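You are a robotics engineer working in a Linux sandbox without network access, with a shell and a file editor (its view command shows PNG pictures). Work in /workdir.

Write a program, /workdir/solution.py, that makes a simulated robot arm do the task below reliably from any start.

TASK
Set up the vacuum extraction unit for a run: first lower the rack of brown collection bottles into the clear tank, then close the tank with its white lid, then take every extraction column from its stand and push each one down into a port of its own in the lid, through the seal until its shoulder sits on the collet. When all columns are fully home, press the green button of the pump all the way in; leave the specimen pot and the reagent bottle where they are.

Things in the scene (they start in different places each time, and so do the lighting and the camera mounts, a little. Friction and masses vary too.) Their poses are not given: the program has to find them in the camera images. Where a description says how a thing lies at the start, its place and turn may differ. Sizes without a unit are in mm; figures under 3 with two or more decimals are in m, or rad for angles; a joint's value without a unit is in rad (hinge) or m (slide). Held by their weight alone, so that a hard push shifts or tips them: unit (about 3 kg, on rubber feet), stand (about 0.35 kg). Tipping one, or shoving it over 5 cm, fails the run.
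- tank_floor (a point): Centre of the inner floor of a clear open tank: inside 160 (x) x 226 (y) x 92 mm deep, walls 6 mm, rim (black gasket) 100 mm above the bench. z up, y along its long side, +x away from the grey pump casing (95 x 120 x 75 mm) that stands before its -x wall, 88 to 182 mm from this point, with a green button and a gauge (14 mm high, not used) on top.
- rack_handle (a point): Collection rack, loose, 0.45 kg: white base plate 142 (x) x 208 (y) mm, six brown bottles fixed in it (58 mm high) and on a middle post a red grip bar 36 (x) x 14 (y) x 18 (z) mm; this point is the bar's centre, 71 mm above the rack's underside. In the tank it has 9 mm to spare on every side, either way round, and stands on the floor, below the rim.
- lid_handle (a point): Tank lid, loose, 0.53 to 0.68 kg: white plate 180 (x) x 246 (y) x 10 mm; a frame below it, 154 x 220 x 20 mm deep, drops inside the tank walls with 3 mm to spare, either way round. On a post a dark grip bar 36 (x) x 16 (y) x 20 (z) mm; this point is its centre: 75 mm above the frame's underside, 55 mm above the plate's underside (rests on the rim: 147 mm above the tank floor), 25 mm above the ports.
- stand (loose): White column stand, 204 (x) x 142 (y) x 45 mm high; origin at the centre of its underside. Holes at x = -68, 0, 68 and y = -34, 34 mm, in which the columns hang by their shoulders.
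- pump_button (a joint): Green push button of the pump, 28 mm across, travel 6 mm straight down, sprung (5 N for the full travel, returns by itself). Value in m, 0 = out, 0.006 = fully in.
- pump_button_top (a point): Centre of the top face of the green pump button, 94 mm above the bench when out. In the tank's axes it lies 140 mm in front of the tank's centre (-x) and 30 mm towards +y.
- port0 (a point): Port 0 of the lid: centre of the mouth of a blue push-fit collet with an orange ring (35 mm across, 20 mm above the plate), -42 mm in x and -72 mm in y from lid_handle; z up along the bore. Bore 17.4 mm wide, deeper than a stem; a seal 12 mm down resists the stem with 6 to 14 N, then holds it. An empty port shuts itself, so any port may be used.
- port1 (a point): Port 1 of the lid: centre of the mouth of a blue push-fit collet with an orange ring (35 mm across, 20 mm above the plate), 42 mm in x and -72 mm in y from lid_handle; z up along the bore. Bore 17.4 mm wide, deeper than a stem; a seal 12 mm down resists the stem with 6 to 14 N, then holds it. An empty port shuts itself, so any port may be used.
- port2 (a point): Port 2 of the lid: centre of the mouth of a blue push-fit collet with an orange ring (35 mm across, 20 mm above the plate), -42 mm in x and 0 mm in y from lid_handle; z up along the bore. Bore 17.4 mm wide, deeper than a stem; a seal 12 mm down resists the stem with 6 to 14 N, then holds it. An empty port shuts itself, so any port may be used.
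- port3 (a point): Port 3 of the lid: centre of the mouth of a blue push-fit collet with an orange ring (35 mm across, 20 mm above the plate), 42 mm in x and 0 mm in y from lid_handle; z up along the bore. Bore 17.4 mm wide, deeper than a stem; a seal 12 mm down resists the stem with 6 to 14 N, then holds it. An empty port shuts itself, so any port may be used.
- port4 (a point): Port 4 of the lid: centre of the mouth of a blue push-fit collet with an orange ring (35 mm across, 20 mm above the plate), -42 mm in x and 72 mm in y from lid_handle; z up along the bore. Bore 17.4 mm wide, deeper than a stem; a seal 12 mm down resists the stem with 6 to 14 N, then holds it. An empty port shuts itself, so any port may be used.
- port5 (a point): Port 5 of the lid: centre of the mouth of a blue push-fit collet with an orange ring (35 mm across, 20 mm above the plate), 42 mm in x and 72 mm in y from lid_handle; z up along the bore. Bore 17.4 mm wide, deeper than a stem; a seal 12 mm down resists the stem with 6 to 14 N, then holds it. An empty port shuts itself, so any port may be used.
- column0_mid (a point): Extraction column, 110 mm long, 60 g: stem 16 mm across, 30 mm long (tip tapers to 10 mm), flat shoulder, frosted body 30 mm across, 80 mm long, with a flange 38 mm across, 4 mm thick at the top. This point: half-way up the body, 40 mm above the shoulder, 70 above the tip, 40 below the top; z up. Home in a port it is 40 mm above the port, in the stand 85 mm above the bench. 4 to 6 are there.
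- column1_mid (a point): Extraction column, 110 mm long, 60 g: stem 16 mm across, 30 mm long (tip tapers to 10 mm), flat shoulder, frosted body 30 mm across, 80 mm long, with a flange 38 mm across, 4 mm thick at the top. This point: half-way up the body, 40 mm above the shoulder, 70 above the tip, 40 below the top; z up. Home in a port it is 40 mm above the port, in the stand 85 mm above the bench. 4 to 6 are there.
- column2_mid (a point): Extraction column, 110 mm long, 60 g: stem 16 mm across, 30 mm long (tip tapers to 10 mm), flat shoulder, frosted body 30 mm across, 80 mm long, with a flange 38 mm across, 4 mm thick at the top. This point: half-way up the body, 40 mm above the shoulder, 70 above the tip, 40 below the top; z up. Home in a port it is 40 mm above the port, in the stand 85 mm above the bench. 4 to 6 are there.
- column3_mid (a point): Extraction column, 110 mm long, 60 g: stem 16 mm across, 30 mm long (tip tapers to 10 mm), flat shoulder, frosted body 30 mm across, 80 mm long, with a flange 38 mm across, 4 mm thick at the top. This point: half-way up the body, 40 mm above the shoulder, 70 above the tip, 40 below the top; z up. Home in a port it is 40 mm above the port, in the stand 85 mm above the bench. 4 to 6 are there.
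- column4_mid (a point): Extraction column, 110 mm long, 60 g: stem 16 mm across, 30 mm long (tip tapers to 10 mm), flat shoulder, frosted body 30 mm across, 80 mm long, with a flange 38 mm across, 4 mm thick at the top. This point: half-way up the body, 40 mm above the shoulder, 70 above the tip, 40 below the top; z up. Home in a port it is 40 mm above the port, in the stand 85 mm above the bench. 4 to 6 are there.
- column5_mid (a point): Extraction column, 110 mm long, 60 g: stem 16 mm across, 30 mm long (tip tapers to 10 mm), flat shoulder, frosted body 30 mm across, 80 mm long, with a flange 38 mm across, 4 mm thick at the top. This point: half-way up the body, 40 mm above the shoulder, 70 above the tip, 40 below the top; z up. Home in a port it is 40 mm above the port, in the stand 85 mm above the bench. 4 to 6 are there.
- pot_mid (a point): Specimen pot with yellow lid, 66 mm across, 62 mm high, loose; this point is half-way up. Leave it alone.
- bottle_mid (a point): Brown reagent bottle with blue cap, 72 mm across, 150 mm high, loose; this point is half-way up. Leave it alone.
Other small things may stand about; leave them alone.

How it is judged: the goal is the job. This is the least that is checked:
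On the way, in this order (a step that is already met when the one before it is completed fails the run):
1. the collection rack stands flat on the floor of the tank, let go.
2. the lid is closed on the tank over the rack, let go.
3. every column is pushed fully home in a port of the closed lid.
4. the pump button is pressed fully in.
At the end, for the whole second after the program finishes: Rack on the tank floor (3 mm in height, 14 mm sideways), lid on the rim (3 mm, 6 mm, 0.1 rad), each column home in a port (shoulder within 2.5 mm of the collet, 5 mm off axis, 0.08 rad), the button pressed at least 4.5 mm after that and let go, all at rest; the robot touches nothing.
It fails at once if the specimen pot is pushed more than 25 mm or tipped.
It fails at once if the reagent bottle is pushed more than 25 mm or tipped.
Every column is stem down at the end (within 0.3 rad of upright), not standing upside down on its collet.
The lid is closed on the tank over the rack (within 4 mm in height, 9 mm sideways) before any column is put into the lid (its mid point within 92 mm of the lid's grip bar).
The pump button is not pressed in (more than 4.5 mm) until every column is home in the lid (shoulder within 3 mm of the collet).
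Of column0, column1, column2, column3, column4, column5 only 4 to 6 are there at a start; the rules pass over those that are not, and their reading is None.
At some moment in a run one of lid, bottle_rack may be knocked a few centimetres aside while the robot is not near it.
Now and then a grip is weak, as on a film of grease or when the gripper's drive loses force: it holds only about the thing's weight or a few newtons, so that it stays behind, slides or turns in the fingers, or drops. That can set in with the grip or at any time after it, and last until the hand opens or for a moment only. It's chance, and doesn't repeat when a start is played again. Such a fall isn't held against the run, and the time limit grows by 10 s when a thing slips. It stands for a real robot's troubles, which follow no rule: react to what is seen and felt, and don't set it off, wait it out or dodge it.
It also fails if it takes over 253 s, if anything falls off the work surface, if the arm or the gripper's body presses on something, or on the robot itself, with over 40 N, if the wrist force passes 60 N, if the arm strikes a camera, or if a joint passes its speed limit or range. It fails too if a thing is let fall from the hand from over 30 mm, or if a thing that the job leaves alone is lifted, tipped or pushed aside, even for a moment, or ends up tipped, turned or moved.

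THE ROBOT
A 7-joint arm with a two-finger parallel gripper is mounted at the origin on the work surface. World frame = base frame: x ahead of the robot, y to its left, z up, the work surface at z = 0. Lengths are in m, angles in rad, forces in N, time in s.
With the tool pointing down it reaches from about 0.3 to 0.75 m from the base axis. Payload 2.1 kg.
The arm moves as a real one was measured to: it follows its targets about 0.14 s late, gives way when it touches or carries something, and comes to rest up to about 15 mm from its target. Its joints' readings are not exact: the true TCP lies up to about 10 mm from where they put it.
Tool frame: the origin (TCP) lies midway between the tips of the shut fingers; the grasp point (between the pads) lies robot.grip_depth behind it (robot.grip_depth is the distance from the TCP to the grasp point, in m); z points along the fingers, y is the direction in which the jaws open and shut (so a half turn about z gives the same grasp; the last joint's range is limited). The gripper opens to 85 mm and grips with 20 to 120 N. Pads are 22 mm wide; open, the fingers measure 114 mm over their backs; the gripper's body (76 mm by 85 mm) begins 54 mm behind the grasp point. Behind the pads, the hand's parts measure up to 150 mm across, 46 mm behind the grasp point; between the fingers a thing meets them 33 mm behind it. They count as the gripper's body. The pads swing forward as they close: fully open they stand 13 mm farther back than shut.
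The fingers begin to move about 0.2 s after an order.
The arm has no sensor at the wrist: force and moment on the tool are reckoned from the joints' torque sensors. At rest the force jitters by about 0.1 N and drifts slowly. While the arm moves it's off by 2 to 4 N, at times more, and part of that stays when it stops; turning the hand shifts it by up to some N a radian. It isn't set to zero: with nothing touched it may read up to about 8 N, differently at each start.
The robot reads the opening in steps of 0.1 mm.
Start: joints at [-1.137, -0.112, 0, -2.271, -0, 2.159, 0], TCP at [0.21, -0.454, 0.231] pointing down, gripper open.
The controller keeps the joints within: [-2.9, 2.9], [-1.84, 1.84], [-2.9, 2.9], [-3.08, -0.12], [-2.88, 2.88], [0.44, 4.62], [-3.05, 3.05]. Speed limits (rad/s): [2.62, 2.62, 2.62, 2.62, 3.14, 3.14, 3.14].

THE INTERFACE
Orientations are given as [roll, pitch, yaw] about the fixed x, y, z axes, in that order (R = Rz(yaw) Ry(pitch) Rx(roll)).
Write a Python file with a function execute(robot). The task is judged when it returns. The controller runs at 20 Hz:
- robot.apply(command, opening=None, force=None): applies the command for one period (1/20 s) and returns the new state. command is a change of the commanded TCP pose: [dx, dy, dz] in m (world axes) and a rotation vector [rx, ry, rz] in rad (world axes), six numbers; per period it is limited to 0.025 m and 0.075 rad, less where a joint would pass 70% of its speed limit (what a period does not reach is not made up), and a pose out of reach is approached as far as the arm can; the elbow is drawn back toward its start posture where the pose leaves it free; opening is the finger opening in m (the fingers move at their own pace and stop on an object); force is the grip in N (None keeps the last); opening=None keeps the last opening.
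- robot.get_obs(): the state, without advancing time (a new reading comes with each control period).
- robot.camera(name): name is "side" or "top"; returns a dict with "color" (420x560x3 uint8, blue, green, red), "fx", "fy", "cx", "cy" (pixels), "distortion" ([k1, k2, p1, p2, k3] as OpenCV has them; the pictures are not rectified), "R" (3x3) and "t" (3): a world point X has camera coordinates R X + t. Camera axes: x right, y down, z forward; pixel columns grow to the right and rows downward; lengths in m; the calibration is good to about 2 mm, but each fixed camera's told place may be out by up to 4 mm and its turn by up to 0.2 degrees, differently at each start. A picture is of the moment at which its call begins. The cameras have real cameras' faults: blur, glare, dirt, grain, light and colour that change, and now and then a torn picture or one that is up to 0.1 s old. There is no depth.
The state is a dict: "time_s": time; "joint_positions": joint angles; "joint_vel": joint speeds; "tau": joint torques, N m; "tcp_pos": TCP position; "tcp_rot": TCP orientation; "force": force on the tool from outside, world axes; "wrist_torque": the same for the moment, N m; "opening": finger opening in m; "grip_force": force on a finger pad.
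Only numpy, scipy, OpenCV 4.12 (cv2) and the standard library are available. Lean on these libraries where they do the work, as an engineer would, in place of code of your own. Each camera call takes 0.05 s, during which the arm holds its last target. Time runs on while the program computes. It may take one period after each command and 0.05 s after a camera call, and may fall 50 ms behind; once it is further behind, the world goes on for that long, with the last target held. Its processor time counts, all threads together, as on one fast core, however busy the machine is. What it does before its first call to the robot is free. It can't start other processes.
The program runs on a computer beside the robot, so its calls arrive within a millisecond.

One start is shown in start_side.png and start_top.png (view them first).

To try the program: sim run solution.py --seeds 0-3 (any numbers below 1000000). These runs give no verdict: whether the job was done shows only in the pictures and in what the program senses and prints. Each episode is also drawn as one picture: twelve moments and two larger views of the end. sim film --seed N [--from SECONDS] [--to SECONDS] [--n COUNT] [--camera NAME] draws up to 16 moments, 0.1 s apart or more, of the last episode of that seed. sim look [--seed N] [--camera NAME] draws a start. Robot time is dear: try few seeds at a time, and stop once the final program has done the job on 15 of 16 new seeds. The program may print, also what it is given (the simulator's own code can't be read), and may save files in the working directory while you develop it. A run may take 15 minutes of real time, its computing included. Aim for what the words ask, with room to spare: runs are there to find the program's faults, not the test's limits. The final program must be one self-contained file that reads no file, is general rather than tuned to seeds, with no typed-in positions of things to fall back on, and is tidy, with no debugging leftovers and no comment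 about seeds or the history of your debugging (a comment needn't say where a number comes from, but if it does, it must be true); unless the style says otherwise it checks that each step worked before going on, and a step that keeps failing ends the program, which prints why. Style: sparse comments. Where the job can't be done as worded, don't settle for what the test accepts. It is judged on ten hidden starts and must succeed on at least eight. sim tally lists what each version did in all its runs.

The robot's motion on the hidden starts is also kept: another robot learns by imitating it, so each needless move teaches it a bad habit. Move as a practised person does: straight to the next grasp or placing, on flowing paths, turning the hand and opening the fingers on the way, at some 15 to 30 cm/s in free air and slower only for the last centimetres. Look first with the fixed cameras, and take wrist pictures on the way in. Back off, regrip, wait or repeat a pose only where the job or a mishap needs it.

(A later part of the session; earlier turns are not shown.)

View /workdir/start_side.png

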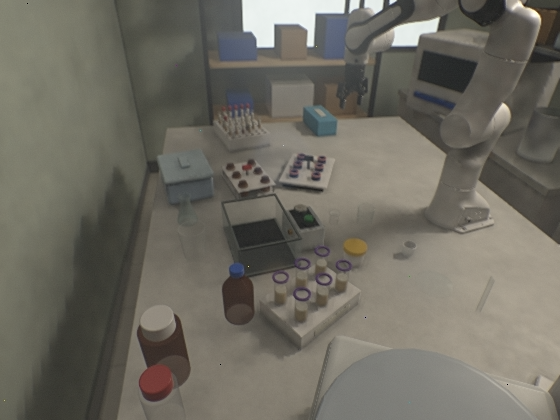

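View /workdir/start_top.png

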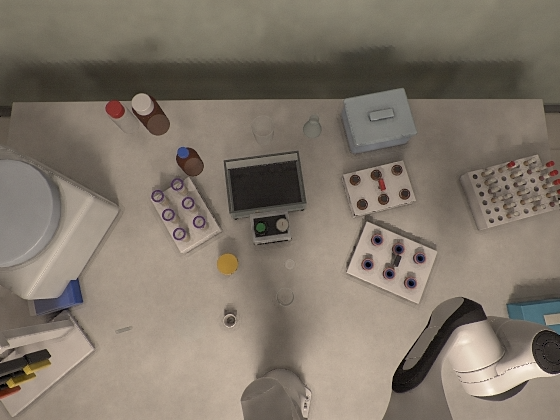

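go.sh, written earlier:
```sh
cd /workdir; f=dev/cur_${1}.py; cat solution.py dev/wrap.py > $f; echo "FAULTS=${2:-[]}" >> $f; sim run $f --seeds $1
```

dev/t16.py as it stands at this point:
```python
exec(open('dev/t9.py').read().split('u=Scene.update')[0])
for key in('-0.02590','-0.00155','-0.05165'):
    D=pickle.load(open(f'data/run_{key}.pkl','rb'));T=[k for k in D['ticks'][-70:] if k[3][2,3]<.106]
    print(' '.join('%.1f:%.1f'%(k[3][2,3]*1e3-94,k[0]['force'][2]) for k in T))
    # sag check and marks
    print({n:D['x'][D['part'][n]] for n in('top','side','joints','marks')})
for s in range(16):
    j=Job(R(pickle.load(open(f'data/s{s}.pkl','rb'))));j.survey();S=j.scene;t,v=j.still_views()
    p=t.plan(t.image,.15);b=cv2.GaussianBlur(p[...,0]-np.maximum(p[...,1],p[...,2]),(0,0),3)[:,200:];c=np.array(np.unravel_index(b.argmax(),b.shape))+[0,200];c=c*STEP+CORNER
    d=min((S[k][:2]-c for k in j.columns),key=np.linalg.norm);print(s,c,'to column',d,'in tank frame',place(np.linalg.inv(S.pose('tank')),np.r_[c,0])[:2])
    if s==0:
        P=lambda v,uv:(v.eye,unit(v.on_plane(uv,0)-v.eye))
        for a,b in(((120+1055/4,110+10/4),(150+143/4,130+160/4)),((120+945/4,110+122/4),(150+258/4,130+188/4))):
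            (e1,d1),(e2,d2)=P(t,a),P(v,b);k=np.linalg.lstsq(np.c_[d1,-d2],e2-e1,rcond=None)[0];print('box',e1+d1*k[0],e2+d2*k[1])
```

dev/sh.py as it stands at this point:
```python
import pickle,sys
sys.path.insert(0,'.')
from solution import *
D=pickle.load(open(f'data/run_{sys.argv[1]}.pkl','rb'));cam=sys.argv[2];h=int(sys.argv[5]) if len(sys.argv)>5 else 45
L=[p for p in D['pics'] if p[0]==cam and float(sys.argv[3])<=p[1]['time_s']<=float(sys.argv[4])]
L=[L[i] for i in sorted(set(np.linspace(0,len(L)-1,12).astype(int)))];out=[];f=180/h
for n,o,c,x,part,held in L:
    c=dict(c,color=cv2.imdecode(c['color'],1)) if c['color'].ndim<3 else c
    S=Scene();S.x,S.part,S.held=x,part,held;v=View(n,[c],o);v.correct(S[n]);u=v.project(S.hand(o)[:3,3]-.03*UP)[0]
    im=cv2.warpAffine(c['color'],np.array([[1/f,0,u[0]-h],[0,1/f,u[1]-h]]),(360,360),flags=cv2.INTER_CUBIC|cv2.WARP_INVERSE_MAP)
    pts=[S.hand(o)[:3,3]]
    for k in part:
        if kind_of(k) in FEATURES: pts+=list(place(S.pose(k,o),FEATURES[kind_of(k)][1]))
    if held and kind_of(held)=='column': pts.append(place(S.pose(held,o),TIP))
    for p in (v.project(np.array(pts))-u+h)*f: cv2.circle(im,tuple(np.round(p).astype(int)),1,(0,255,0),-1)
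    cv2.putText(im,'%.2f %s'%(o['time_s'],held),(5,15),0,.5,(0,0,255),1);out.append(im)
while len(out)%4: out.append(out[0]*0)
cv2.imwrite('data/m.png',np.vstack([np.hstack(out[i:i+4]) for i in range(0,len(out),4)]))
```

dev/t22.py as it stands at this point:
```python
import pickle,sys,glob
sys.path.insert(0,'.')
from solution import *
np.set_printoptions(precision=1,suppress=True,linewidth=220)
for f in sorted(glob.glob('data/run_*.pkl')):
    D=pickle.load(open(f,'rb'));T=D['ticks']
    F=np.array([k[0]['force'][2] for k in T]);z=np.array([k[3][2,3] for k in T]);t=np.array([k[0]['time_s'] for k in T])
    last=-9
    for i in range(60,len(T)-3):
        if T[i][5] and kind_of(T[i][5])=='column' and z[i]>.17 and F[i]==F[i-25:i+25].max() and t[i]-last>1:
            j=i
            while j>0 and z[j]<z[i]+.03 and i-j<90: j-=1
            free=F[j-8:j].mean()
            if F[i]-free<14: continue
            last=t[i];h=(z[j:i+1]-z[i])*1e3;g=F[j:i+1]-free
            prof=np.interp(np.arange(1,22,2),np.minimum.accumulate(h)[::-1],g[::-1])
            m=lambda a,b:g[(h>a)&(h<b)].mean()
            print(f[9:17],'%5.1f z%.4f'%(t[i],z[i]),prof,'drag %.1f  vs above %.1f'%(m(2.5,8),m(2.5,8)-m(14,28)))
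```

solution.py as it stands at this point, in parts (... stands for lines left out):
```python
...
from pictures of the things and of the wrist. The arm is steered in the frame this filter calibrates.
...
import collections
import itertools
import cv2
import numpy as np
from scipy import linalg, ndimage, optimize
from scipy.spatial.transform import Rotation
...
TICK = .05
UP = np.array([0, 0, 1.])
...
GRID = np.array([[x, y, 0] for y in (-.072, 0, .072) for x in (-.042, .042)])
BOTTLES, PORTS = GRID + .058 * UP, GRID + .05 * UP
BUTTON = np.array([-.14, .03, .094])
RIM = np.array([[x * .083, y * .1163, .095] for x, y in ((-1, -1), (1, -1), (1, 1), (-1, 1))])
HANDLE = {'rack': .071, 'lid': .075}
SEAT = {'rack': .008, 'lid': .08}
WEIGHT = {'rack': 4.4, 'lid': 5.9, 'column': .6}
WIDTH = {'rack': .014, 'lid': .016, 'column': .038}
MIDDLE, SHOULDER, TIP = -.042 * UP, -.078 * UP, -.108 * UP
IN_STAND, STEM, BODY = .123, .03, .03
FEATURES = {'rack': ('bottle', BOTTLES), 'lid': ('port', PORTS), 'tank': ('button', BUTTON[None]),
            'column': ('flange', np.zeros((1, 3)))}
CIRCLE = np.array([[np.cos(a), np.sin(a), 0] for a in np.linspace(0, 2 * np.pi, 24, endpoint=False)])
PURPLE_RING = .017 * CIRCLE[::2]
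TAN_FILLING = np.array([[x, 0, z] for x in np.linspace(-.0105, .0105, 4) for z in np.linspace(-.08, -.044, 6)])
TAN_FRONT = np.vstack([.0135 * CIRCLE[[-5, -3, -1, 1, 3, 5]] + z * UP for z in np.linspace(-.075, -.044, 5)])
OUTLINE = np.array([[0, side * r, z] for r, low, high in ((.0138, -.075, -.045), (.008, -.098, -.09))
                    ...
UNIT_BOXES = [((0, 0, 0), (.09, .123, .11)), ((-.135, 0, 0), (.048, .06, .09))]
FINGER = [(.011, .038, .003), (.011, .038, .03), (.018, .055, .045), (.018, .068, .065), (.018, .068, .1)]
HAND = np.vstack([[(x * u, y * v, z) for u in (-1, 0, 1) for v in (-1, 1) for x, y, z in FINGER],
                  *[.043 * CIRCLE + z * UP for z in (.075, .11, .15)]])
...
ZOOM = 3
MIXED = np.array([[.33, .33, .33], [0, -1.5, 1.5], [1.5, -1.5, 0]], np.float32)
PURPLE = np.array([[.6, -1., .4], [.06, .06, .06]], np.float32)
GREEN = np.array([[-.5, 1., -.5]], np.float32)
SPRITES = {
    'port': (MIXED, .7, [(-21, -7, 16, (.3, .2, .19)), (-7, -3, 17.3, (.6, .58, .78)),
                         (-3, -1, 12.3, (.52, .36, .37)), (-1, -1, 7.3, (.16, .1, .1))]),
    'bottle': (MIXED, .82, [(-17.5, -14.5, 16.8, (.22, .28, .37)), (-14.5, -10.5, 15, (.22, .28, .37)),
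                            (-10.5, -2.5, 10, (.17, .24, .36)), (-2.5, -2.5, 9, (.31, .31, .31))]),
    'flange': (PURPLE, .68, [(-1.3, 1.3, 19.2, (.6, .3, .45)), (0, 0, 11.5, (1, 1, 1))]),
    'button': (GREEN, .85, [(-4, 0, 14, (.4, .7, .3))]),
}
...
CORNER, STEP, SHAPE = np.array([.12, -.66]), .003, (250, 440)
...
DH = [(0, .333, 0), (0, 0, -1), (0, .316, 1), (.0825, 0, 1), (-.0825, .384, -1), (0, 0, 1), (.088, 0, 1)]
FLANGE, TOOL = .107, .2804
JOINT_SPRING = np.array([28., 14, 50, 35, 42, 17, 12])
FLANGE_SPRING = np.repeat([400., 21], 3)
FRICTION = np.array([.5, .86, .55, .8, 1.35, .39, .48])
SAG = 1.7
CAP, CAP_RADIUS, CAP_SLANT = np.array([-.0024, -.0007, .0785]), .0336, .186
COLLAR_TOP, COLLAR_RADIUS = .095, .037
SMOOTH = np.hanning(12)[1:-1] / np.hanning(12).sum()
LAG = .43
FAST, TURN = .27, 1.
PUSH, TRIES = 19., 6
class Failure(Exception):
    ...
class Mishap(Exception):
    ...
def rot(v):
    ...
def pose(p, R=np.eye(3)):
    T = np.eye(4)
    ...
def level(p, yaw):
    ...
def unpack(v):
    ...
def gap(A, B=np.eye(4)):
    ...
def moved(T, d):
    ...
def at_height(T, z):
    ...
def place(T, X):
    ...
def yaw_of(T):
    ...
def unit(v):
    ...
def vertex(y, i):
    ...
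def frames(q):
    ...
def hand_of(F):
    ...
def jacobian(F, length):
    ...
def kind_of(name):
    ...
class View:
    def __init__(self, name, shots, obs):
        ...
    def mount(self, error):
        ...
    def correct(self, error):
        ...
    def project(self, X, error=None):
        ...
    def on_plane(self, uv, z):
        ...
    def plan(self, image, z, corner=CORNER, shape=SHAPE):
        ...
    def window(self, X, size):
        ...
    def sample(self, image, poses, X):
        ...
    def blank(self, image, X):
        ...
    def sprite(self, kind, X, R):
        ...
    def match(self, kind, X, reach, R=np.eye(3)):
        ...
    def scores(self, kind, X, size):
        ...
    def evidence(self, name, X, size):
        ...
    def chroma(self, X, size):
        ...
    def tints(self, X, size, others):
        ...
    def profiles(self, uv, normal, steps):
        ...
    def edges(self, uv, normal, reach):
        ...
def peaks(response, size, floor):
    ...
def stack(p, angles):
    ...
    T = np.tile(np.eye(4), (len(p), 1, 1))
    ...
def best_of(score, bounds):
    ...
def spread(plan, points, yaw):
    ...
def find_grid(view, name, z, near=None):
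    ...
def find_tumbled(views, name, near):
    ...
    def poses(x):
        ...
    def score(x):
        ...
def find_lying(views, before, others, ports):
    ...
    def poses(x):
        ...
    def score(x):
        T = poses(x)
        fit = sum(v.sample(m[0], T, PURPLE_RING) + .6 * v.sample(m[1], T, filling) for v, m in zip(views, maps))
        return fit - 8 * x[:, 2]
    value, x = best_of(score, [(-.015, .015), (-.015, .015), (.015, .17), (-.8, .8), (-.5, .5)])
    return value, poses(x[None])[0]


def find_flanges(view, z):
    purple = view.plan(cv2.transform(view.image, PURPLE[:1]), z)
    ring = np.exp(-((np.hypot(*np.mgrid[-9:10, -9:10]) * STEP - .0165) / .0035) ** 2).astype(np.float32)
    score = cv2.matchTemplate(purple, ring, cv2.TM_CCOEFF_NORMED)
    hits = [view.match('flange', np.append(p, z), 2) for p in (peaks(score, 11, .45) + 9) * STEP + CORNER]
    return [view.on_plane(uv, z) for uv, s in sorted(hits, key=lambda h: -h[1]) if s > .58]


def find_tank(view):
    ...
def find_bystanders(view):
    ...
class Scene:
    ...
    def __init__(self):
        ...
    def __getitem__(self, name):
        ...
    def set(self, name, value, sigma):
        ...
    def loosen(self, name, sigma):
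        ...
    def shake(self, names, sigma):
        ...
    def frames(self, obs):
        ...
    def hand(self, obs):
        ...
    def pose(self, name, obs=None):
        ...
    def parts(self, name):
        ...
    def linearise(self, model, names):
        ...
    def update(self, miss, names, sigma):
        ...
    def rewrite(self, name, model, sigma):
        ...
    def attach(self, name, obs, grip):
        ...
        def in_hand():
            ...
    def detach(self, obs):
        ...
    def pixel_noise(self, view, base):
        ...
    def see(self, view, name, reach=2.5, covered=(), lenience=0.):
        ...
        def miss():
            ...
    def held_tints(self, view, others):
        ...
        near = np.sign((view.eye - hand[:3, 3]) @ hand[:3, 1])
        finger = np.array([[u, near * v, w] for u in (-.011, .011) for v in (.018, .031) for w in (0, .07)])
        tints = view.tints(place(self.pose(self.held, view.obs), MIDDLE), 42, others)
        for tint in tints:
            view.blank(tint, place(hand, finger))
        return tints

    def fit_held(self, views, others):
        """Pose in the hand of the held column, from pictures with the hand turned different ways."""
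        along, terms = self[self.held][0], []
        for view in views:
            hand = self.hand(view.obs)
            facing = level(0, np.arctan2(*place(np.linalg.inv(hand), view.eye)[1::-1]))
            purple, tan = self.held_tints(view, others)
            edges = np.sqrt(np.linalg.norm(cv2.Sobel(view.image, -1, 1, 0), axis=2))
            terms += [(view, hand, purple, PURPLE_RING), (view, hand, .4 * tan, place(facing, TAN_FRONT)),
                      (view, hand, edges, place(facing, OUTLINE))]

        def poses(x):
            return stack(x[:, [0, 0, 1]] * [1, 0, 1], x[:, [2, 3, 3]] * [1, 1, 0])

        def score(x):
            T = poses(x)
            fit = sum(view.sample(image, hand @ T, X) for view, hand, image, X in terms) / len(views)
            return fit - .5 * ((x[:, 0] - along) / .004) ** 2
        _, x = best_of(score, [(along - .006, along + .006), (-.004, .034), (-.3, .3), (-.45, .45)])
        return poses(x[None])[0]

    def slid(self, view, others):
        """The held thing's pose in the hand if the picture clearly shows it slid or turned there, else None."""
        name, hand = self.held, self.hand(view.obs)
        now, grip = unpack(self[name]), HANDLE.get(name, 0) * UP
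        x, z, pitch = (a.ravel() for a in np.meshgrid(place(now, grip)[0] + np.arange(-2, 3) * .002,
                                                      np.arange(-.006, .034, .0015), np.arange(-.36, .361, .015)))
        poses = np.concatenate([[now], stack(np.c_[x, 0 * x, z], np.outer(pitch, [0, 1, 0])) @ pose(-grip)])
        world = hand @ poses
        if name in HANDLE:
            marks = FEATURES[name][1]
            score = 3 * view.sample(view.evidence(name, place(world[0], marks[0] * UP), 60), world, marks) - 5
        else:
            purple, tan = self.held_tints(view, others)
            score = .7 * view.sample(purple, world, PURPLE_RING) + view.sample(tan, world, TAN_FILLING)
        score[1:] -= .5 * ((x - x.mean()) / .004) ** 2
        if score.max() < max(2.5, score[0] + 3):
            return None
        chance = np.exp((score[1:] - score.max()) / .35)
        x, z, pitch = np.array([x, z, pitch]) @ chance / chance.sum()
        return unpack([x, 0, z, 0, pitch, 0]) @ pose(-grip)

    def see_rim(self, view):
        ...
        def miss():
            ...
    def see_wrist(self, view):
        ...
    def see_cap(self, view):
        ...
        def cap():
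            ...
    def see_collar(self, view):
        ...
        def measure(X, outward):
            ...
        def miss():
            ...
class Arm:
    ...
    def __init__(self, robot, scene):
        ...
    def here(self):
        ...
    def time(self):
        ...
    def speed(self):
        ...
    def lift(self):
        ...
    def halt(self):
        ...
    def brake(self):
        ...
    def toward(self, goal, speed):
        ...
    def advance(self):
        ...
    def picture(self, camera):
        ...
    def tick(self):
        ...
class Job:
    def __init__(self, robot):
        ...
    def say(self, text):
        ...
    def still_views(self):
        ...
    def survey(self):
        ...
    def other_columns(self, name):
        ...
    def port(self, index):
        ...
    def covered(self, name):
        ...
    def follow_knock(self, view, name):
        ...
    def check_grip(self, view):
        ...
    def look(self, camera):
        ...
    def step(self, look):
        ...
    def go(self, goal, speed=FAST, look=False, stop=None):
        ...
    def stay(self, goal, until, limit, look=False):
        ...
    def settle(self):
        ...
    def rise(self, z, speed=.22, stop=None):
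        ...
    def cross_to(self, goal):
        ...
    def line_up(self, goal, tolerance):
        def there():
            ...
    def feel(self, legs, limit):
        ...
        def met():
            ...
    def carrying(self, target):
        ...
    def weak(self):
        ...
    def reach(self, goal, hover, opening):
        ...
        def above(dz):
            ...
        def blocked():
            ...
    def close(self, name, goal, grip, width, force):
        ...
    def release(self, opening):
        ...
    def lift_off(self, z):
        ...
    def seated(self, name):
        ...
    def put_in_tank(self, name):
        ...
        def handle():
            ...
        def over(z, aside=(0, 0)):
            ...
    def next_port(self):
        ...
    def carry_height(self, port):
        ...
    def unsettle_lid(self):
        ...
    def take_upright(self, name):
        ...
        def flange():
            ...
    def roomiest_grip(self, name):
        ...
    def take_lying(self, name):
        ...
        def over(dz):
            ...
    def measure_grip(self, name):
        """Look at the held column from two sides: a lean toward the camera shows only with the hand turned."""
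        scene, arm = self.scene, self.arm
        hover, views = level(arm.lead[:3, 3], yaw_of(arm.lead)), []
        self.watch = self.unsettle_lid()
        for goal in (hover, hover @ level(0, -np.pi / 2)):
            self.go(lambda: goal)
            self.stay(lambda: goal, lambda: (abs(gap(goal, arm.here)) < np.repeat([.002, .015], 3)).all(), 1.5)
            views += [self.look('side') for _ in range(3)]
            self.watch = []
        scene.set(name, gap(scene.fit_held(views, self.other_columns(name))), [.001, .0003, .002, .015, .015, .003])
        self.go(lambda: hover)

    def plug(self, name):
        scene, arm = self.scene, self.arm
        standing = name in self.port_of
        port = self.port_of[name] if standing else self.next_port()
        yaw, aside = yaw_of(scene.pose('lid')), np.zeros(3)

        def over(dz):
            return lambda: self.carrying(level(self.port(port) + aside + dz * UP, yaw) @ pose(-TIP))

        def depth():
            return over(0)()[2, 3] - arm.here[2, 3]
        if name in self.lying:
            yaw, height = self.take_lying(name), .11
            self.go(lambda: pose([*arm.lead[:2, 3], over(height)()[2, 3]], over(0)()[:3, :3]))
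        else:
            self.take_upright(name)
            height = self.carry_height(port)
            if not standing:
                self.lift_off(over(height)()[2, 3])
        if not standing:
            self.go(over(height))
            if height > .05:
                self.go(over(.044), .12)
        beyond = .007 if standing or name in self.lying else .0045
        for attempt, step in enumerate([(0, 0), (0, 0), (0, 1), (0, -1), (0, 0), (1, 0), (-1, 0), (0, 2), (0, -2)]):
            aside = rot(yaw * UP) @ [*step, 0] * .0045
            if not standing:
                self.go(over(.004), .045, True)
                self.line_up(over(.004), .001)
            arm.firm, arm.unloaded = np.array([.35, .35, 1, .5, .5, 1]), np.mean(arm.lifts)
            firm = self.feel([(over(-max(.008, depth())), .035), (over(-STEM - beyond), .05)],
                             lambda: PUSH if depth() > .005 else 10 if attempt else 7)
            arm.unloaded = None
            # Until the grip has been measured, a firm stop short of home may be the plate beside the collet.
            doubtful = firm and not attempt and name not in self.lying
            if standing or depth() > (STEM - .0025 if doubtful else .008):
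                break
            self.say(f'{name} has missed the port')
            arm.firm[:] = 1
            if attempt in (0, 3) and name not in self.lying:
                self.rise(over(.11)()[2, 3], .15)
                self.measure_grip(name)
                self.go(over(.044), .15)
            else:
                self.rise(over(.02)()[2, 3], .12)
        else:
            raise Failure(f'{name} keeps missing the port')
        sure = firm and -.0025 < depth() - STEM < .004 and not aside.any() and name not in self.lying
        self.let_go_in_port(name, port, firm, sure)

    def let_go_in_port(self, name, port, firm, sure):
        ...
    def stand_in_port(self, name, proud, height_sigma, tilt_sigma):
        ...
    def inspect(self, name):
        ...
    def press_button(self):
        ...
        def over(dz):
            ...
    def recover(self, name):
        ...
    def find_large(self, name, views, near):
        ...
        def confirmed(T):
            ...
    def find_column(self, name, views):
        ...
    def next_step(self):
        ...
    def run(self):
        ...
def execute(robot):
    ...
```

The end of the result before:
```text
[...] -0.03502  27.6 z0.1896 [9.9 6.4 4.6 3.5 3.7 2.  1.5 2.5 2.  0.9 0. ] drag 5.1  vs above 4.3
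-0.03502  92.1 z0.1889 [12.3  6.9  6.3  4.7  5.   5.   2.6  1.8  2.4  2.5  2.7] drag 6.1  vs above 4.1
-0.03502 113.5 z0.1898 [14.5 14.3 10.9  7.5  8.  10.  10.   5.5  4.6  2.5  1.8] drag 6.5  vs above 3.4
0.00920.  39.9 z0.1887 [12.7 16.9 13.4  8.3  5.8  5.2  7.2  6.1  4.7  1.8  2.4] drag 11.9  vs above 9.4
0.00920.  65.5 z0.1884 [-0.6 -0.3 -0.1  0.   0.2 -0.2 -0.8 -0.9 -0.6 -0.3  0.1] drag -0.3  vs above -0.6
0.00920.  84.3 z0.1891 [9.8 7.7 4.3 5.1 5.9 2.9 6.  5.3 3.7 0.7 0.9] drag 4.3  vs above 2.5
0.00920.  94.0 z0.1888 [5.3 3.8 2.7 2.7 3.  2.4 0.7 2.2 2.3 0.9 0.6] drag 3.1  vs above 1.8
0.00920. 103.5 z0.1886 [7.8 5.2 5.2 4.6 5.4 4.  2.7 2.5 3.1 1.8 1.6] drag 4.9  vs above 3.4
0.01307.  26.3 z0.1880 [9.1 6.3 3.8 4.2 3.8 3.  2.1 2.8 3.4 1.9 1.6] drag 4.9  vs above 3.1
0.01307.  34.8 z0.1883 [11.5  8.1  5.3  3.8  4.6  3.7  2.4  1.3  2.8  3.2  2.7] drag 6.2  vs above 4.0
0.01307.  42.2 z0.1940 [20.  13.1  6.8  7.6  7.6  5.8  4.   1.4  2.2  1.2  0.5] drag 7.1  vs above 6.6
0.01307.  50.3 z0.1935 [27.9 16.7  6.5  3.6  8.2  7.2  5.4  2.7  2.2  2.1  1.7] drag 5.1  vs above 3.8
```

```bash
cd /workdir && python3 - <<'E'
s=open('solution.py').read()
def rep(a,b):
    global s
    assert s.count(a)==1,(s.count(a),a)
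    s=s.replace(a,b)
a=s.index("    def fit_held(");b=s.index("    def slid(")
s=s[:a]+'''    def likeness(self, views, others):
        """A function that tells how well the pictures show the held column at each of a stack of poses in the hand."""
        terms = []
        for view in views:
            hand = self.hand(view.obs)
            facing = level(0, np.arctan2(*place(np.linalg.inv(hand), view.eye)[1::-1]))
            purple, tan = self.held_tints(view, others)
            edges = np.sqrt(np.linalg.norm(cv2.Sobel(view.image, -1, 1, 0), axis=2))
            terms += [(view, hand, purple, PURPLE_RING), (view, hand, .4 * tan, place(facing, TAN_FRONT)),
                      (view, hand, edges, place(facing, OUTLINE))]
        return lambda T: sum(view.sample(image, hand @ T, X) for view, hand, image, X in terms) / len(views)

    def fit_held(self, views, others):
        along, likeness = self[self.held][0], self.likeness(views, others)

        def poses(x):
            return stack(x[:, [0, 0, 1]] * [1, 0, 1], x[:, [2, 3, 3]] * [1, 1, 0])
        _, x = best_of(lambda x: likeness(poses(x)) - .5 * ((x[:, 0] - along) / .004) ** 2,
                       [(along - .006, along + .006), (-.004, .034), (-.3, .3), (-.45, .45)])
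        self.set(self.held, gap(poses(x[None])[0]), [.001, .0003, .002, .015, .015, .003])

'''+s[b:]
rep("        scene.set(name, gap(scene.fit_held(views, self.other_columns(name))), [.001, .0003, .002, .015, .015, .003])\n",
    "        scene.fit_held(views, self.other_columns(name))\n")
rep('''    def plug(self, name):
''','''    def beside_port(self, name, port):
        """After a stop short of home: True if the tip is seen on the lid's plate rather than in the port."""
        scene, arm, mouth = self.scene, self.arm, self.port(port)
        self.watch = []
        self.stay(lambda: arm.lead, lambda: False, .1)
        likeness = scene.likeness([self.look('side') for _ in range(4)], self.other_columns(name))
        tips = mouth + np.vstack([r * CIRCLE for r in (.023, .027)]) - .02 * UP
        lean = np.cross(UP, scene.pose(name, arm.obs)[:3, 3] - tips) / -TIP[2]
        to_hand = np.linalg.inv(arm.here)
        outside = likeness(to_hand @ stack(tips, lean + yaw_of(arm.here) * UP) @ pose(-TIP)).max()
        inside = likeness(to_hand @ stack(mouth + .0015 * CIRCLE, [[0, 0, yaw_of(arm.here)]]) @ pose(-SHOULDER)).max()
        self.say(f'DEBUG outside {outside:.1f} inside {inside:.1f}')
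        return outside > inside + 2

    def plug(self, name):
''')
rep('''            # Until the grip has been measured, a firm stop short of home may be the plate beside the collet.
            doubtful = firm and not attempt and name not in self.lying
            if standing or depth() > (STEM - .0025 if doubtful else .008):
                break
''','''            # A stem that is in the seal must not be pulled back: the lid would come with it.
            short = firm and depth() < STEM - .0025 and name not in self.lying
            if standing or depth() > .008 and not (short and self.beside_port(name, port)):
                break
''')
# lean is about world axes: apply the yaw first
rep('''        to_hand = np.linalg.inv(arm.here)
        outside = likeness(to_hand @ stack(tips, lean + yaw_of(arm.here) * UP) @ pose(-TIP)).max()
        inside = likeness(to_hand @ stack(mouth + .0015 * CIRCLE, [[0, 0, yaw_of(arm.here)]]) @ pose(-SHOULDER)).max()
''','''        to_hand, yaw = np.linalg.inv(arm.here), yaw_of(arm.here)
        outside = likeness(to_hand @ stack(tips, lean) @ level(-TIP, yaw)).max()
        inside = likeness(to_hand @ stack(mouth + .0015 * CIRCLE, 0 * CIRCLE) @ level(-SHOULDER, yaw)).max()
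''')
open('solution.py','w').write(s)
E
cat >> dev/wrap.py <<'E'
_bp=Job.beside_port
def _b(self,name,port):
    r=_bp(self,name,port)
    _REC.setdefault('bp',[]).append((len(_REC['pics']),port))
    for f in FAULTS:
        if f.get('n')==len(self.home) and 'truth' in f and 'used' not in f: f['used']=1;print('   said',r,'truth',f['truth']);return f['truth']
    return r
Job.beside_port=_b
E
R="dict(kind='roll',truth=True,"; Z="dict(kind='tilt',truth=False,est=[0,0,.005,0,0,0],"
(bash dev/go.sh 107 "[${Z}n=0),${R}n=1,r=[.23,0,0]),${R}n=2,r=[-.23,0,0]),${Z}n=3),${R}n=4,r=[-.23,0,0])]" > data/o107.txt 2>&1 &  bash dev/go.sh 105 "[${R}n=0,r=[-.23,0,0]),${R}n=1,r=[.23,0,0]),${Z}n=2),${R}n=3,r=[-.23,0,0]),${R}n=4,r=[.23,0,0]),${Z}n=5)]" > data/o106.txt 2>&1; wait); cat data/o107.txt data/o106.txt | grep -v opening
```

```text
seed 107: ran (94.85 s, 0.7 s of it while the program computed)
  peaks (forces smoothed over 0.04 s; joint_speed as a share of its limit): {'wrist_N': 24.59, 'joint_speed': 0.45}
  printed:
       INJECT {'kind': 'tilt', 'truth': False, 'est': [0, 0, 0.005, 0, 0, 0], 'n': 0, 't0': 20.6917}
       25.2 feel True [-2.3 -1.1 26.7] F 20.9 inhand [-0.     0.     0.023  0.    -0.   ]
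      25.5 s  DEBUG outside 30.4 inside 32.9
       said False truth False
       inspect True [ 0.0104  0.013  -1.3637] [-0.0013  0.0164  0.    ]
       INJECT {'kind': 'roll', 'truth': True, 'n': 1, 'r': [0.23, 0, 0], 't0': 30.0417}
       36.6 feel True [-2.6 -0.7 26.1] F 20.7 inhand [ 0.    -0.     0.018  0.    -0.   ]
      37.0 s  DEBUG outside 28.8 inside 18.2
       said True truth True
      37.0 s  column1 has missed the port
       45.8 feel True [-1.  -0.5 32.1] F 19.5 inhand [-0.001 -0.     0.018 -0.243 -0.007]
       INJECT {'kind': 'roll', 'truth': True, 'n': 2, 'r': [-0.23, 0, 0], 't0': 49.5917}
       55.9 feel True [-3.3 -2.5 25.4] F 22.5 inhand [-0.    -0.     0.019  0.     0.   ]
      56.2 s  DEBUG outside 29.3 inside 29.4
       said False truth True
      56.2 s  column4 has missed the port
       64.8 feel True [-0.7 -0.3 31. ] F 19.8 inhand [-0.001 -0.     0.02   0.204 -0.015]
       INJECT {'kind': 'tilt', 'truth': False, 'est': [0, 0, 0.005, 0, 0, 0], 'n': 3, 't0': 68.8}
       73.3 feel True [-1.5 -1.2 26.6] F 20.0 inhand [-0.     0.     0.023  0.    -0.001]
      73.6 s  DEBUG outside 22.4 inside 21.4
       said False truth False
       inspect True [ 0.0051  0.0182 -2.2127] [-0.0018  0.0081  0.    ]
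       INJECT {'kind': 'roll', 'truth': True, 'n': 4, 'r': [-0.23, 0, 0], 't0': 78.6}
       81.0 feel True [ 269.5 -293.5  110.8] F 6.9 inhand [-0.    -0.     0.019  0.     0.   ]
      81.0 s  column3: the grip went weak
       89.3 feel True [-1.4 -1.4 31.6] F 19.9 inhand [ 0.    -0.     0.018  0.     0.001]
      93.3 s  done
    joints [ 0.0076  0.01    0.0024 -0.0037  0.0021 -0.0022 -0.0011] marks [-0.0003  0.0001 -0.0021  0.0005]
    key -0.02405
seed 107 drawn, picture: /workdir/pics/film_49_107.png
1 run
seed 105: ran (134.6 s, 1.4 s of it while the program computed)
  peaks (forces smoothed over 0.04 s; joint_speed as a share of its limit): {'wrist_N': 24.2, 'joint_speed': 0.33}
  printed:
       INJECT {'kind': 'roll', 'truth': True, 'n': 0, 'r': [-0.23, 0, 0], 't0': 21.3917}
       27.7 feel True [-3.  -4.6 25.1] F 22.8 inhand [-0.001 -0.     0.019  0.     0.   ]
      28.1 s  DEBUG outside 27.7 inside 28.0
       said False truth True
      28.1 s  column1 has missed the port
       37.6 feel False [-0.5  0.  32.8] F 18.5 inhand [-0.001 -0.     0.017  0.204  0.024]
       inspect True [ 0.0168  0.0174 -2.1832] [-0.0017  0.0264  0.    ]
      38.9 s  column1 is not home yet
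       41.7 feel True [-2.3  0.1 33.5] F 19.4 inhand [-0.    -0.     0.018  0.     0.026]
       INJECT {'kind': 'roll', 'truth': True, 'n': 1, 'r': [0.23, 0, 0], 't0': 45.275}
       51.4 feel True [-3.2 -0.3 24.7] F 19.4 inhand [0.    0.    0.018 0.    0.   ]
      51.7 s  DEBUG outside 32.4 inside 21.9
       said True truth True
      51.7 s  column5 has missed the port
       60.9 feel False [-0.8 -0.5 33.1] F 10.1 inhand [ 0.001  0.     0.015 -0.235  0.009]
       inspect True [ 0.0004  0.0178 -1.8459] [-0.0018  0.0006  0.    ]
      62.1 s  column5 is not home yet
       65.0 feel True [-1.4 -0.1 33. ] F 20.1 inhand [-0.    -0.     0.018  0.     0.   ]
       INJECT {'kind': 'tilt', 'truth': False, 'est': [0, 0, 0.005, 0, 0, 0], 'n': 2, 't0': 68.925}
       73.2 feel True [-2.8 -0.8 26.4] F 19.6 inhand [-0.     0.     0.023  0.     0.   ]
      73.5 s  DEBUG outside 22.4 inside 22.4
       said False truth False
       inspect True [ 0.0228  0.0169 -1.3134] [-0.0017  0.0354  0.    ]
       INJECT {'kind': 'roll', 'truth': True, 'n': 3, 'r': [-0.23, 0, 0], 't0': 78.175}
       84.4 feel True [-3.5 -2.8 24.7] F 22.1 inhand [-0.001 -0.     0.018  0.     0.   ]
      84.7 s  DEBUG outside 28.5 inside 30.4
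       said False truth True
      84.7 s  column0 has missed the port
       93.8 feel False [-1.1  1.2 33. ] F 16.2 inhand [-0.    -0.     0.017  0.207  0.033]
       inspect True [ 0.0044  0.0164 -0.7536] [-0.0016  0.007   0.    ]
      95.1 s  column0 is not home yet
       97.7 feel True [-3.1  0.5 31.8] F 20.6 inhand [-0.001  0.     0.018  0.     0.007]
       INJECT {'kind': 'roll', 'truth': True, 'n': 4, 'r': [0.23, 0, 0], 't0': 101.175}
       107.3 feel True [-2.7 -0.5 24.9] F 21.8 inhand [0.    0.    0.017 0.    0.   ]
     107.7 s  DEBUG outside 23.4 inside 17.8
       said True truth True
     107.7 s  column2 has missed the port
       117.0 feel False [-0.2 -0.6 33.2] F 15.4 inhand [ 0.001  0.     0.015 -0.241  0.027]
       inspect True [ 0.0046  0.0181 -0.6984] [-0.0018  0.0073  0.    ]
     118.3 s  column2 is not home yet
       121.0 feel True [-2.1  0.1 31.9] F 20.6 inhand [-0.     0.     0.018  0.     0.007]
       INJECT {'kind': 'tilt', 'truth': False, 'est': [0, 0, 0.005, 0, 0, 0], 'n': 5, 't0': 124.75}
       129.1 feel True [-2.7  3.5 27.7] F 20.6 inhand [-0.     0.     0.023  0.    -0.   ]
     133.0 s  done
    joints [ 0.0039  0.0086  0.005  -0.0029 -0.0009 -0.0019 -0.0013] marks [ 0.0004  0.0001 -0.0038  0.0009]
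    key 0.00470
seed 105 drawn, picture: /workdir/pics/film_48_105.png
1 run
```

```bash
cd /workdir && cat > dev/t23.py <<'E'
import pickle,sys
sys.path.insert(0,'.')
from solution import *
np.set_printoptions(precision=2,suppress=True,linewidth=200)
out=[]
for key in ('-0.02405','0.00470'):
    D=pickle.load(open(f'data/run_{key}.pkl','rb'))
    for i,port in D['bp']:
        G=D['pics'][i-4:i];p=G[-1];S=Scene();S.x,S.part,S.held=p[3].copy(),p[4],p[5];V=[]
        for n,o,c,*_ in G:
            v=View(n,[dict(c,color=cv2.imdecode(c['color'],1))],o);v.correct(S[n]);V.append(v)
        m=place(S.pose('lid'),PORTS[port]);v=V[-1];u=v.project(m+.025*UP)[0];f=6
        im=cv2.warpAffine((np.median([w.image for w in V],0)*170).clip(0,255).astype(np.uint8),np.array([[1/f,0,u[0]-17],[0,1/f,u[1]-30]]),(204,360),flags=cv2.INTER_CUBIC|cv2.WARP_INVERSE_MAP)
        face=level(m,np.arctan2(*(v.eye-m)[1::-1]));X=place(face,.016*CIRCLE[np.arange(-4,5)]-.013*UP)
        for q in (v.project(X)-u+[17,30])*f: cv2.circle(im,tuple(np.round(q).astype(int)),1,(0,255,0),-1)
        L=np.median([w.profiles(w.project(X),np.zeros((9,2)),np.zeros(1))[:,0] for w in V],0)
        print(key,round(p[1]['time_s'],1),L,'port',np.array([w.match('port',m,2,S.pose('lid')[:3,:3])[1] for w in V]))
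        cv2.putText(im,'%.1f'%p[1]['time_s'],(5,15),0,.5,(0,0,255),1);out.append(im)
while len(out)%5: out.append(out[0]*0)
cv2.imwrite('data/m.png',np.vstack([np.hstack(out[i:i+5]) for i in range(0,len(out),5)]))
E
python3 dev/t23.py
```

View /workdir/data/m.png

```text
-0.02405 25.5 [0.32 0.25 0.21 0.22 0.24 0.26 0.28 0.32 0.38] port [0.51 0.51 0.51 0.51]
-0.02405 37.0 [0.34 0.26 0.26 0.25 0.25 0.26 0.27 0.26 0.31] port [0.78 0.79 0.79 0.79]
-0.02405 56.2 [0.27 0.18 0.24 0.53 0.56 0.67 0.59 0.39 0.32] port [0.48 0.48 0.47 0.47]
-0.02405 73.5 [0.29 0.25 0.24 0.23 0.23 0.23 0.25 0.24 0.32] port [0.62 0.62 0.63 0.64]
0.00470 28.0 [0.84 0.59 0.86 0.97 0.85 0.69 0.53 0.38 0.43] port [0. 0. 0. 0.]
0.00470 51.7 [0.53 0.49 0.47 0.45 0.44 0.42 0.39 0.36 0.45] port [0.72 0.72 0.72 0.72]
0.00470 73.5 [0.51 0.48 0.49 0.5  0.48 0.45 0.42 0.42 0.45] port [0.65 0.64 0.65 0.65]
0.00470 84.7 [0.47 0.4  0.54 0.96 0.91 0.77 0.59 0.41 0.41] port [0.25 0.27 0.27 0.28]
0.00470 107.6 [0.53 0.52 0.51 0.48 0.46 0.45 0.41 0.39 0.46] port [0.81 0.82 0.82 0.82]
```

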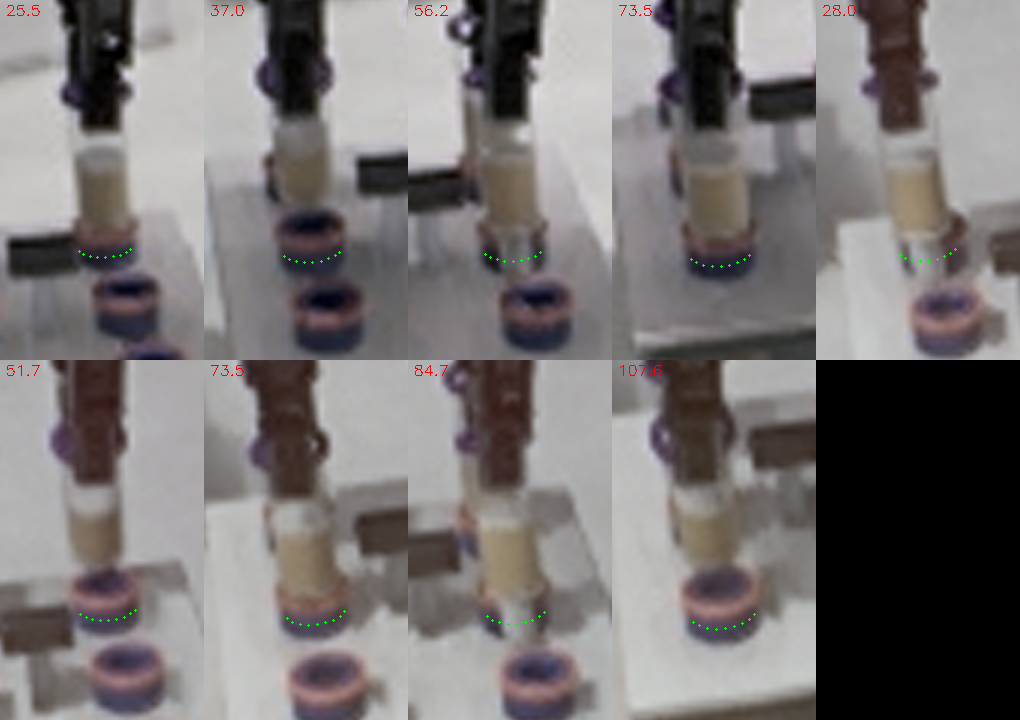

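```bash
cd /workdir && python3 - <<'E'
s=open('solution.py').read()
def rep(a,b):
    global s
    assert s.count(a)==1,(s.count(a),a)
    s=s.replace(a,b)
a=s.index("    def beside_port(");b=s.index("    def plug(")
s=s[:a]+'''    def beside_port(self, name, port):
        self.watch = []
        self.stay(lambda: self.arm.lead, lambda: False, .1)
        views = [self.look('side') for _ in range(4)]
        return self.scene.tip_on_plate(views, self.other_columns(name), self.port(port))

'''+s[b:]
rep('''    def slid(self, view, others):
''','''    def tip_on_plate(self, views, others, mouth):
        """True if the held column is seen standing on the lid beside the port's mouth rather than in it."""
        view, likeness = views[-1], self.likeness(views, others)
        hand = self.hand(view.obs)
        tips = mouth + np.vstack([r * CIRCLE for r in (.023, .027)]) - .02 * UP
        lean = np.cross(UP, self.pose(self.held, view.obs)[:3, 3] - tips) / -TIP[2]
        outside = stack(tips, lean) @ level(-TIP, yaw_of(hand))
        inside = stack(mouth + .0015 * CIRCLE, 0 * CIRCLE) @ level(-SHOULDER, yaw_of(hand))
        beside, home = (likeness(np.linalg.inv(hand) @ T).max() for T in (outside, inside))
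        # A stem in front of the port shows as a light stripe on the dark collet.
        front = place(level(mouth, np.arctan2(*(view.eye - mouth)[1::-1])), .016 * CIRCLE[np.arange(-3, 4)] - .013 * UP)
        light = np.median([v.profiles(v.project(front), np.zeros((7, 2)), np.zeros(1)) for v in views], 0)
        return beside > home + 3 or light[1:-1].max() > 1.8 * light.min()

    def slid(self, view, others):
''')
rep("        beyond = .007 if standing or name in self.lying else .0045\n","")
rep('''            firm = self.feel([(over(-max(.008, depth())), .035), (over(-STEM - beyond), .05)],''',
    '''            beyond = .007 if attempt or standing or name in self.lying else .0055
            firm = self.feel([(over(-max(.008, depth())), .035), (over(-STEM - beyond), .05)],''')
rep('''            # A stem that is in the seal must not be pulled back: the lid would come with it.
''','''            # Short of home, the column has either slid down in the fingers or come down beside the collet.
            # It is withdrawn only in the second case: a stem in the seal would lift the lid.
''')
open('solution.py','w').write(s)
E
cat > dev/t24.py <<'E'
import pickle,sys,glob
sys.path.insert(0,'.')
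from solution import *
for f in sorted(glob.glob('data/run_*.pkl')):
    D=pickle.load(open(f,'rb'));P=D['pics']
    def test(G,held):
        p=G[-1];S=Scene();S.x,S.part,S.held=p[3].copy(),p[4],p[5];V=[]
        for n,o,c,*_ in G:
            v=View(n,[dict(c,color=cv2.imdecode(c['color'],1))],o);v.correct(S[n]);V.append(v)
        if not S.held:
            S.x[S.part[held]]=gap(np.linalg.inv(S.hand(o))@S.pose(held));S.held=held
        ports=place(S.pose('lid'),PORTS);m=ports[np.linalg.norm(ports-S.hand(o)[:3,3],axis=1).argmin()]
        return bool(S.tip_on_plate(V,[S.pose(k) for k in S.part if kind_of(k)=='column' and k!=S.held],m))
    print(f,'short stops',[(round(P[i-1][1]['time_s'],1),test(P[i-4:i],None)) for i,_ in D.get('bp',[])])
    res=[]
    for i in range(1,len(P)):
        if P[i-1][5] and kind_of(P[i-1][5])=='column' and not P[i][5]:
            G=[p for p in P[i:i+3] if p[0]=='side' and p[1]['time_s']-P[i][1]['time_s']<.4 and .18<hand_of(frames(p[1]['joint_positions']))[2,3]<.205][:1]
            if G: res.append(test(G,P[i-1][5]))
    print('   home',res)
E
python3 dev/t24.py; awk 'length>120{print FNR": "length}' solution.py; grep -n DEBUG solution.py
```

```text
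data/run_-0.00219.pkl short stops []
   home [False, False, False, False]
data/run_-0.00766.pkl short stops []
   home [False, False, False, False, True, False]
data/run_-0.01874.pkl short stops []
   home [False, False, True, False, False]
data/run_-0.02405.pkl short stops [(25.5, False), (37.0, True), (56.2, True), (73.5, False)]
   home [False, False, False]
data/run_-0.02646.pkl short stops []
   home [False, False]
data/run_-0.03502.pkl short stops []
   home [False, False, False, False]
data/run_0.00019.pkl short stops []
   home []
data/run_0.00470.pkl short stops [(28.0, True), (51.7, True), (73.5, False), (84.7, True), (107.6, True)]
   home [False, False, False, False, False]
data/run_0.00920.pkl short stops []
   home [False, True, False, False, True, False]
data/run_0.01307.pkl short stops []
   home [False, False, False, False]
```

```bash
cd /workdir && python3 - <<'E'
s=open('dev/t24.py').read()
s=s.replace("import pickle,sys,glob\nsys.path.insert(0,'.')\nfrom solution import *","import pickle,sys,glob\nsrc=open('solution.py').read().replace('        return beside > home + 3','        global LAST;LAST=(beside,home,light.ravel(),view,mouth,front)\\n        return beside > home + 3');exec(src)\nnp.set_printoptions(precision=2,suppress=True,linewidth=200);out=[]")
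s=s.replace("            if G: res.append(test(G,P[i-1][5]))","""            if G:
                r=test(G,P[i-1][5]);b,h,L,v,m,X=LAST;res.append((round(float(b-h),1),round(float(L[1:-1].max()/L.min()),2)))
                if r or b-h>1.5 or res[-1][1]>1.5:
                    u=v.project(m+.025*UP)[0];im=cv2.warpAffine((v.image*170).clip(0,255).astype(np.uint8),np.array([[1/6,0,u[0]-17],[0,1/6,u[1]-30]]),(204,360),flags=cv2.INTER_CUBIC|cv2.WARP_INVERSE_MAP)
                    for q in (v.project(X)-u+[17,30])*6: cv2.circle(im,tuple(np.round(q).astype(int)),1,(0,255,0),-1)
                    cv2.putText(im,'%.0f %s'%(v.obs['time_s'],res[-1]),(5,15),0,.5,(0,0,255),1);out.append(im)""")
s+="cv2.imwrite('data/m.png',np.hstack(out))\n"
open('dev/t25.py','w').write(s)
E
python3 dev/t25.py | grep home
```

View /workdir/data/m.png

```text
   home [(2.1, 1.5), (0.7, 1.51), (-0.1, 1.49), (0.3, 1.27)]
   home [(-3.8, 1.12), (-2.5, 1.13), (-1.9, 1.05), (-2.1, 1.09), (4.2, 1.11), (-1.6, 1.05)]
   home [(-2.7, 1.18), (-0.4, 1.15), (3.6, 1.18), (0.1, 1.18), (-1.6, 1.06)]
   home [(2.4, 1.18), (1.9, 1.44), (1.1, 1.11)]
   home [(-2.0, 1.06), (-4.6, 1.09)]
   home [(-2.3, 1.17), (-0.1, 1.39), (-0.1, 1.46), (0.0, 1.46)]
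   home []
   home [(-3.6, 1.21), (-3.3, 1.23), (-3.4, 1.18), (-0.9, 1.3), (-1.5, 1.31)]
   home [(-3.2, 1.15), (6.1, 1.07), (2.4, 1.14), (0.6, 1.16), (3.8, 1.11), (-1.9, 1.07)]
   home [(-2.7, 1.22), (-3.1, 1.21), (-3.2, 1.03), (-2.4, 1.14)]
```

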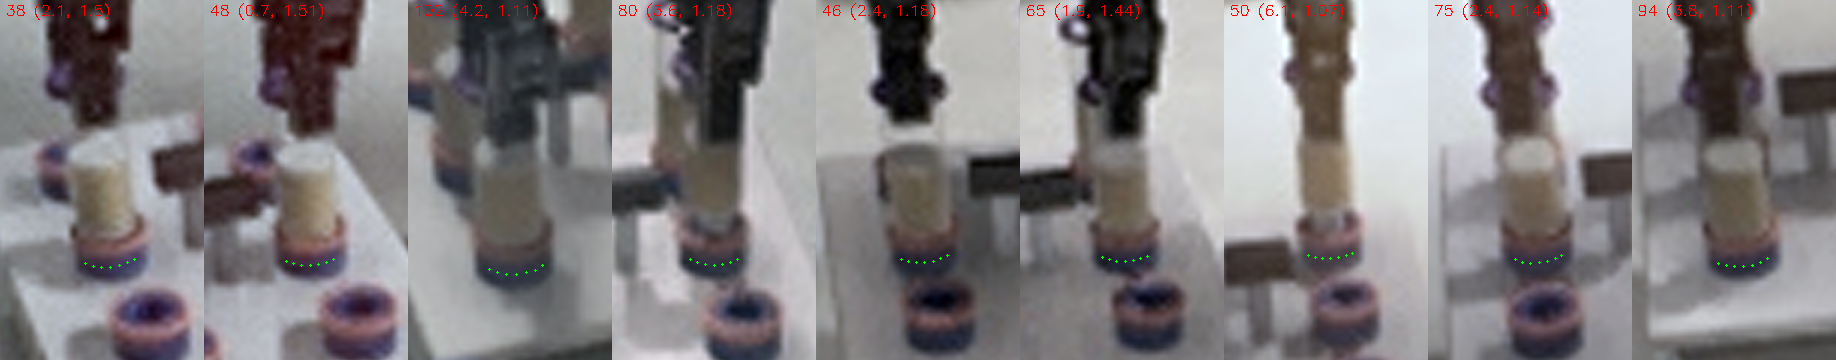

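```bash
cd /workdir && python3 - <<'E'
s=open('solution.py').read()
a=s.index("    def likeness(");b=s.index("    def slid(")
s=s[:a]+'''    def fit_held(self, views, others):
        """Find the held column's pose in the hand from pictures with the hand turned different ways."""
        along, terms = self[self.held][0], []
        for view in views:
            hand = self.hand(view.obs)
            facing = level(0, np.arctan2(*place(np.linalg.inv(hand), view.eye)[1::-1]))
            purple, tan = self.held_tints(view, others)
            edges = np.sqrt(np.linalg.norm(cv2.Sobel(view.image, -1, 1, 0), axis=2))
            terms += [(view, hand, purple, PURPLE_RING), (view, hand, .4 * tan, place(facing, TAN_FRONT)),
                      (view, hand, edges, place(facing, OUTLINE))]

        def poses(x):
            return stack(x[:, [0, 0, 1]] * [1, 0, 1], x[:, [2, 3, 3]] * [1, 1, 0])

        def score(x):
            T = poses(x)
            fit = sum(view.sample(image, hand @ T, X) for view, hand, image, X in terms) / len(views)
            return fit - .5 * ((x[:, 0] - along) / .004) ** 2
        _, x = best_of(score, [(along - .006, along + .006), (-.004, .034), (-.3, .3), (-.45, .45)])
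        self.set(self.held, gap(poses(x[None])[0]), [.001, .0003, .002, .015, .015, .003])

'''+s[b:]
s=s.replace('''def find_flanges(''','''def beside_port(views, mouth):
    """True if the port's mouth shows as a dark hole, or a stem in front of it as a light stripe on the collet."""
    facing = level(mouth, np.arctan2(*(views[0].eye - mouth)[1::-1]))
    X = place(facing, np.vstack([.003 * CIRCLE[::6], .016 * CIRCLE[np.arange(-3, 4)] - .013 * UP]))
    red = np.median([ndimage.map_coordinates(v.image[..., 2], v.project(X).T[::-1], order=1) for v in views], 0)
    hole, collet = red[:4], red[4:]
    return hole.mean() < 1.15 * np.median(collet) or collet[1:-1].max() > 1.85 * collet.min()


def find_flanges(''')
a=s.index("    def beside_port(self");b=s.index("    def plug(")
s=s[:a]+'''    def seen_beside(self, port):
        self.watch = []
        self.stay(lambda: self.arm.lead, lambda: False, .1)
        return beside_port([self.look('side') for _ in range(4)], self.port(port))

'''+s[b:]
s=s.replace("self.beside_port(name, port)","self.seen_beside(port)")
open('solution.py','w').write(s)
w=open('dev/wrap.py').read();w=w[:w.index('_bp=Job')];open('dev/wrap.py','w').write(w)
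E
cat > dev/t24.py <<'E'
import pickle,sys,glob
exec(open('solution.py').read().replace("return hole.mean() < 1.15 * np.median(collet) or collet[1:-1].max() > 1.85 * collet.min()","return '%.2f/%.2f'%(hole.mean()/np.median(collet),collet[1:-1].max()/collet.min())"))
for f in sorted(glob.glob('data/run_*.pkl')):
    D=pickle.load(open(f,'rb'));P=D['pics']
    def test(G):
        p=G[-1];S=Scene();S.x,S.part,S.held=p[3].copy(),p[4],p[5];V=[]
        for n,o,c,*_ in G:
            v=View(n,[dict(c,color=cv2.imdecode(c['color'],1))],o);v.correct(S[n]);V.append(v)
        ports=place(S.pose('lid'),PORTS);m=ports[np.linalg.norm(ports-S.hand(o)[:3,3],axis=1).argmin()]
        return beside_port(V,m)
    if 'bp' in D: print('short stops',[(round(P[i-1][1]['time_s'],1),test(P[i-4:i])) for i,_ in D['bp']])
    res=[]
    for i in range(1,len(P)):
        if P[i-1][5] and kind_of(P[i-1][5])=='column' and not P[i][5]:
            G=[p for p in P[i:i+3] if p[0]=='side' and p[1]['time_s']-P[i][1]['time_s']<.4 and .18<hand_of(frames(p[1]['joint_positions']))[2,3]<.205][:1]
            if G: res.append(test(G))
    print('   home',*res)
E
python3 dev/t24.py
```

```text
   home 1.93/1.29 2.07/1.24 1.96/1.25 1.93/1.16
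   home 1.77/1.14 1.88/1.22 1.82/1.06 1.99/1.13 1.92/1.07 2.06/1.08
   home 2.44/1.14 2.41/1.10 2.04/1.11 2.51/1.25 2.47/1.12
short stops [(25.5, '2.41/1.27'), (37.0, '0.29/1.13'), (56.2, '1.18/3.82'), (73.5, '3.02/1.11')]
   home 2.39/1.17 2.78/1.39 2.95/1.23
   home 1.73/1.07 2.04/1.06
   home 2.18/1.20 2.08/1.30 2.21/1.57 2.19/1.41
   home
short stops [(28.0, '1.21/2.17'), (51.7, '0.83/1.12'), (73.5, '1.63/1.11'), (84.7, '1.39/2.32'), (107.6, '0.87/1.15')]
   home 1.67/1.13 1.88/1.14 1.95/1.04 1.77/1.14 1.96/1.16
   home 1.63/1.12 1.54/1.04 1.94/1.10 1.87/1.10 2.02/1.06 1.97/1.06
   home 2.67/1.10 2.71/1.16 2.52/1.22 2.62/1.06
```

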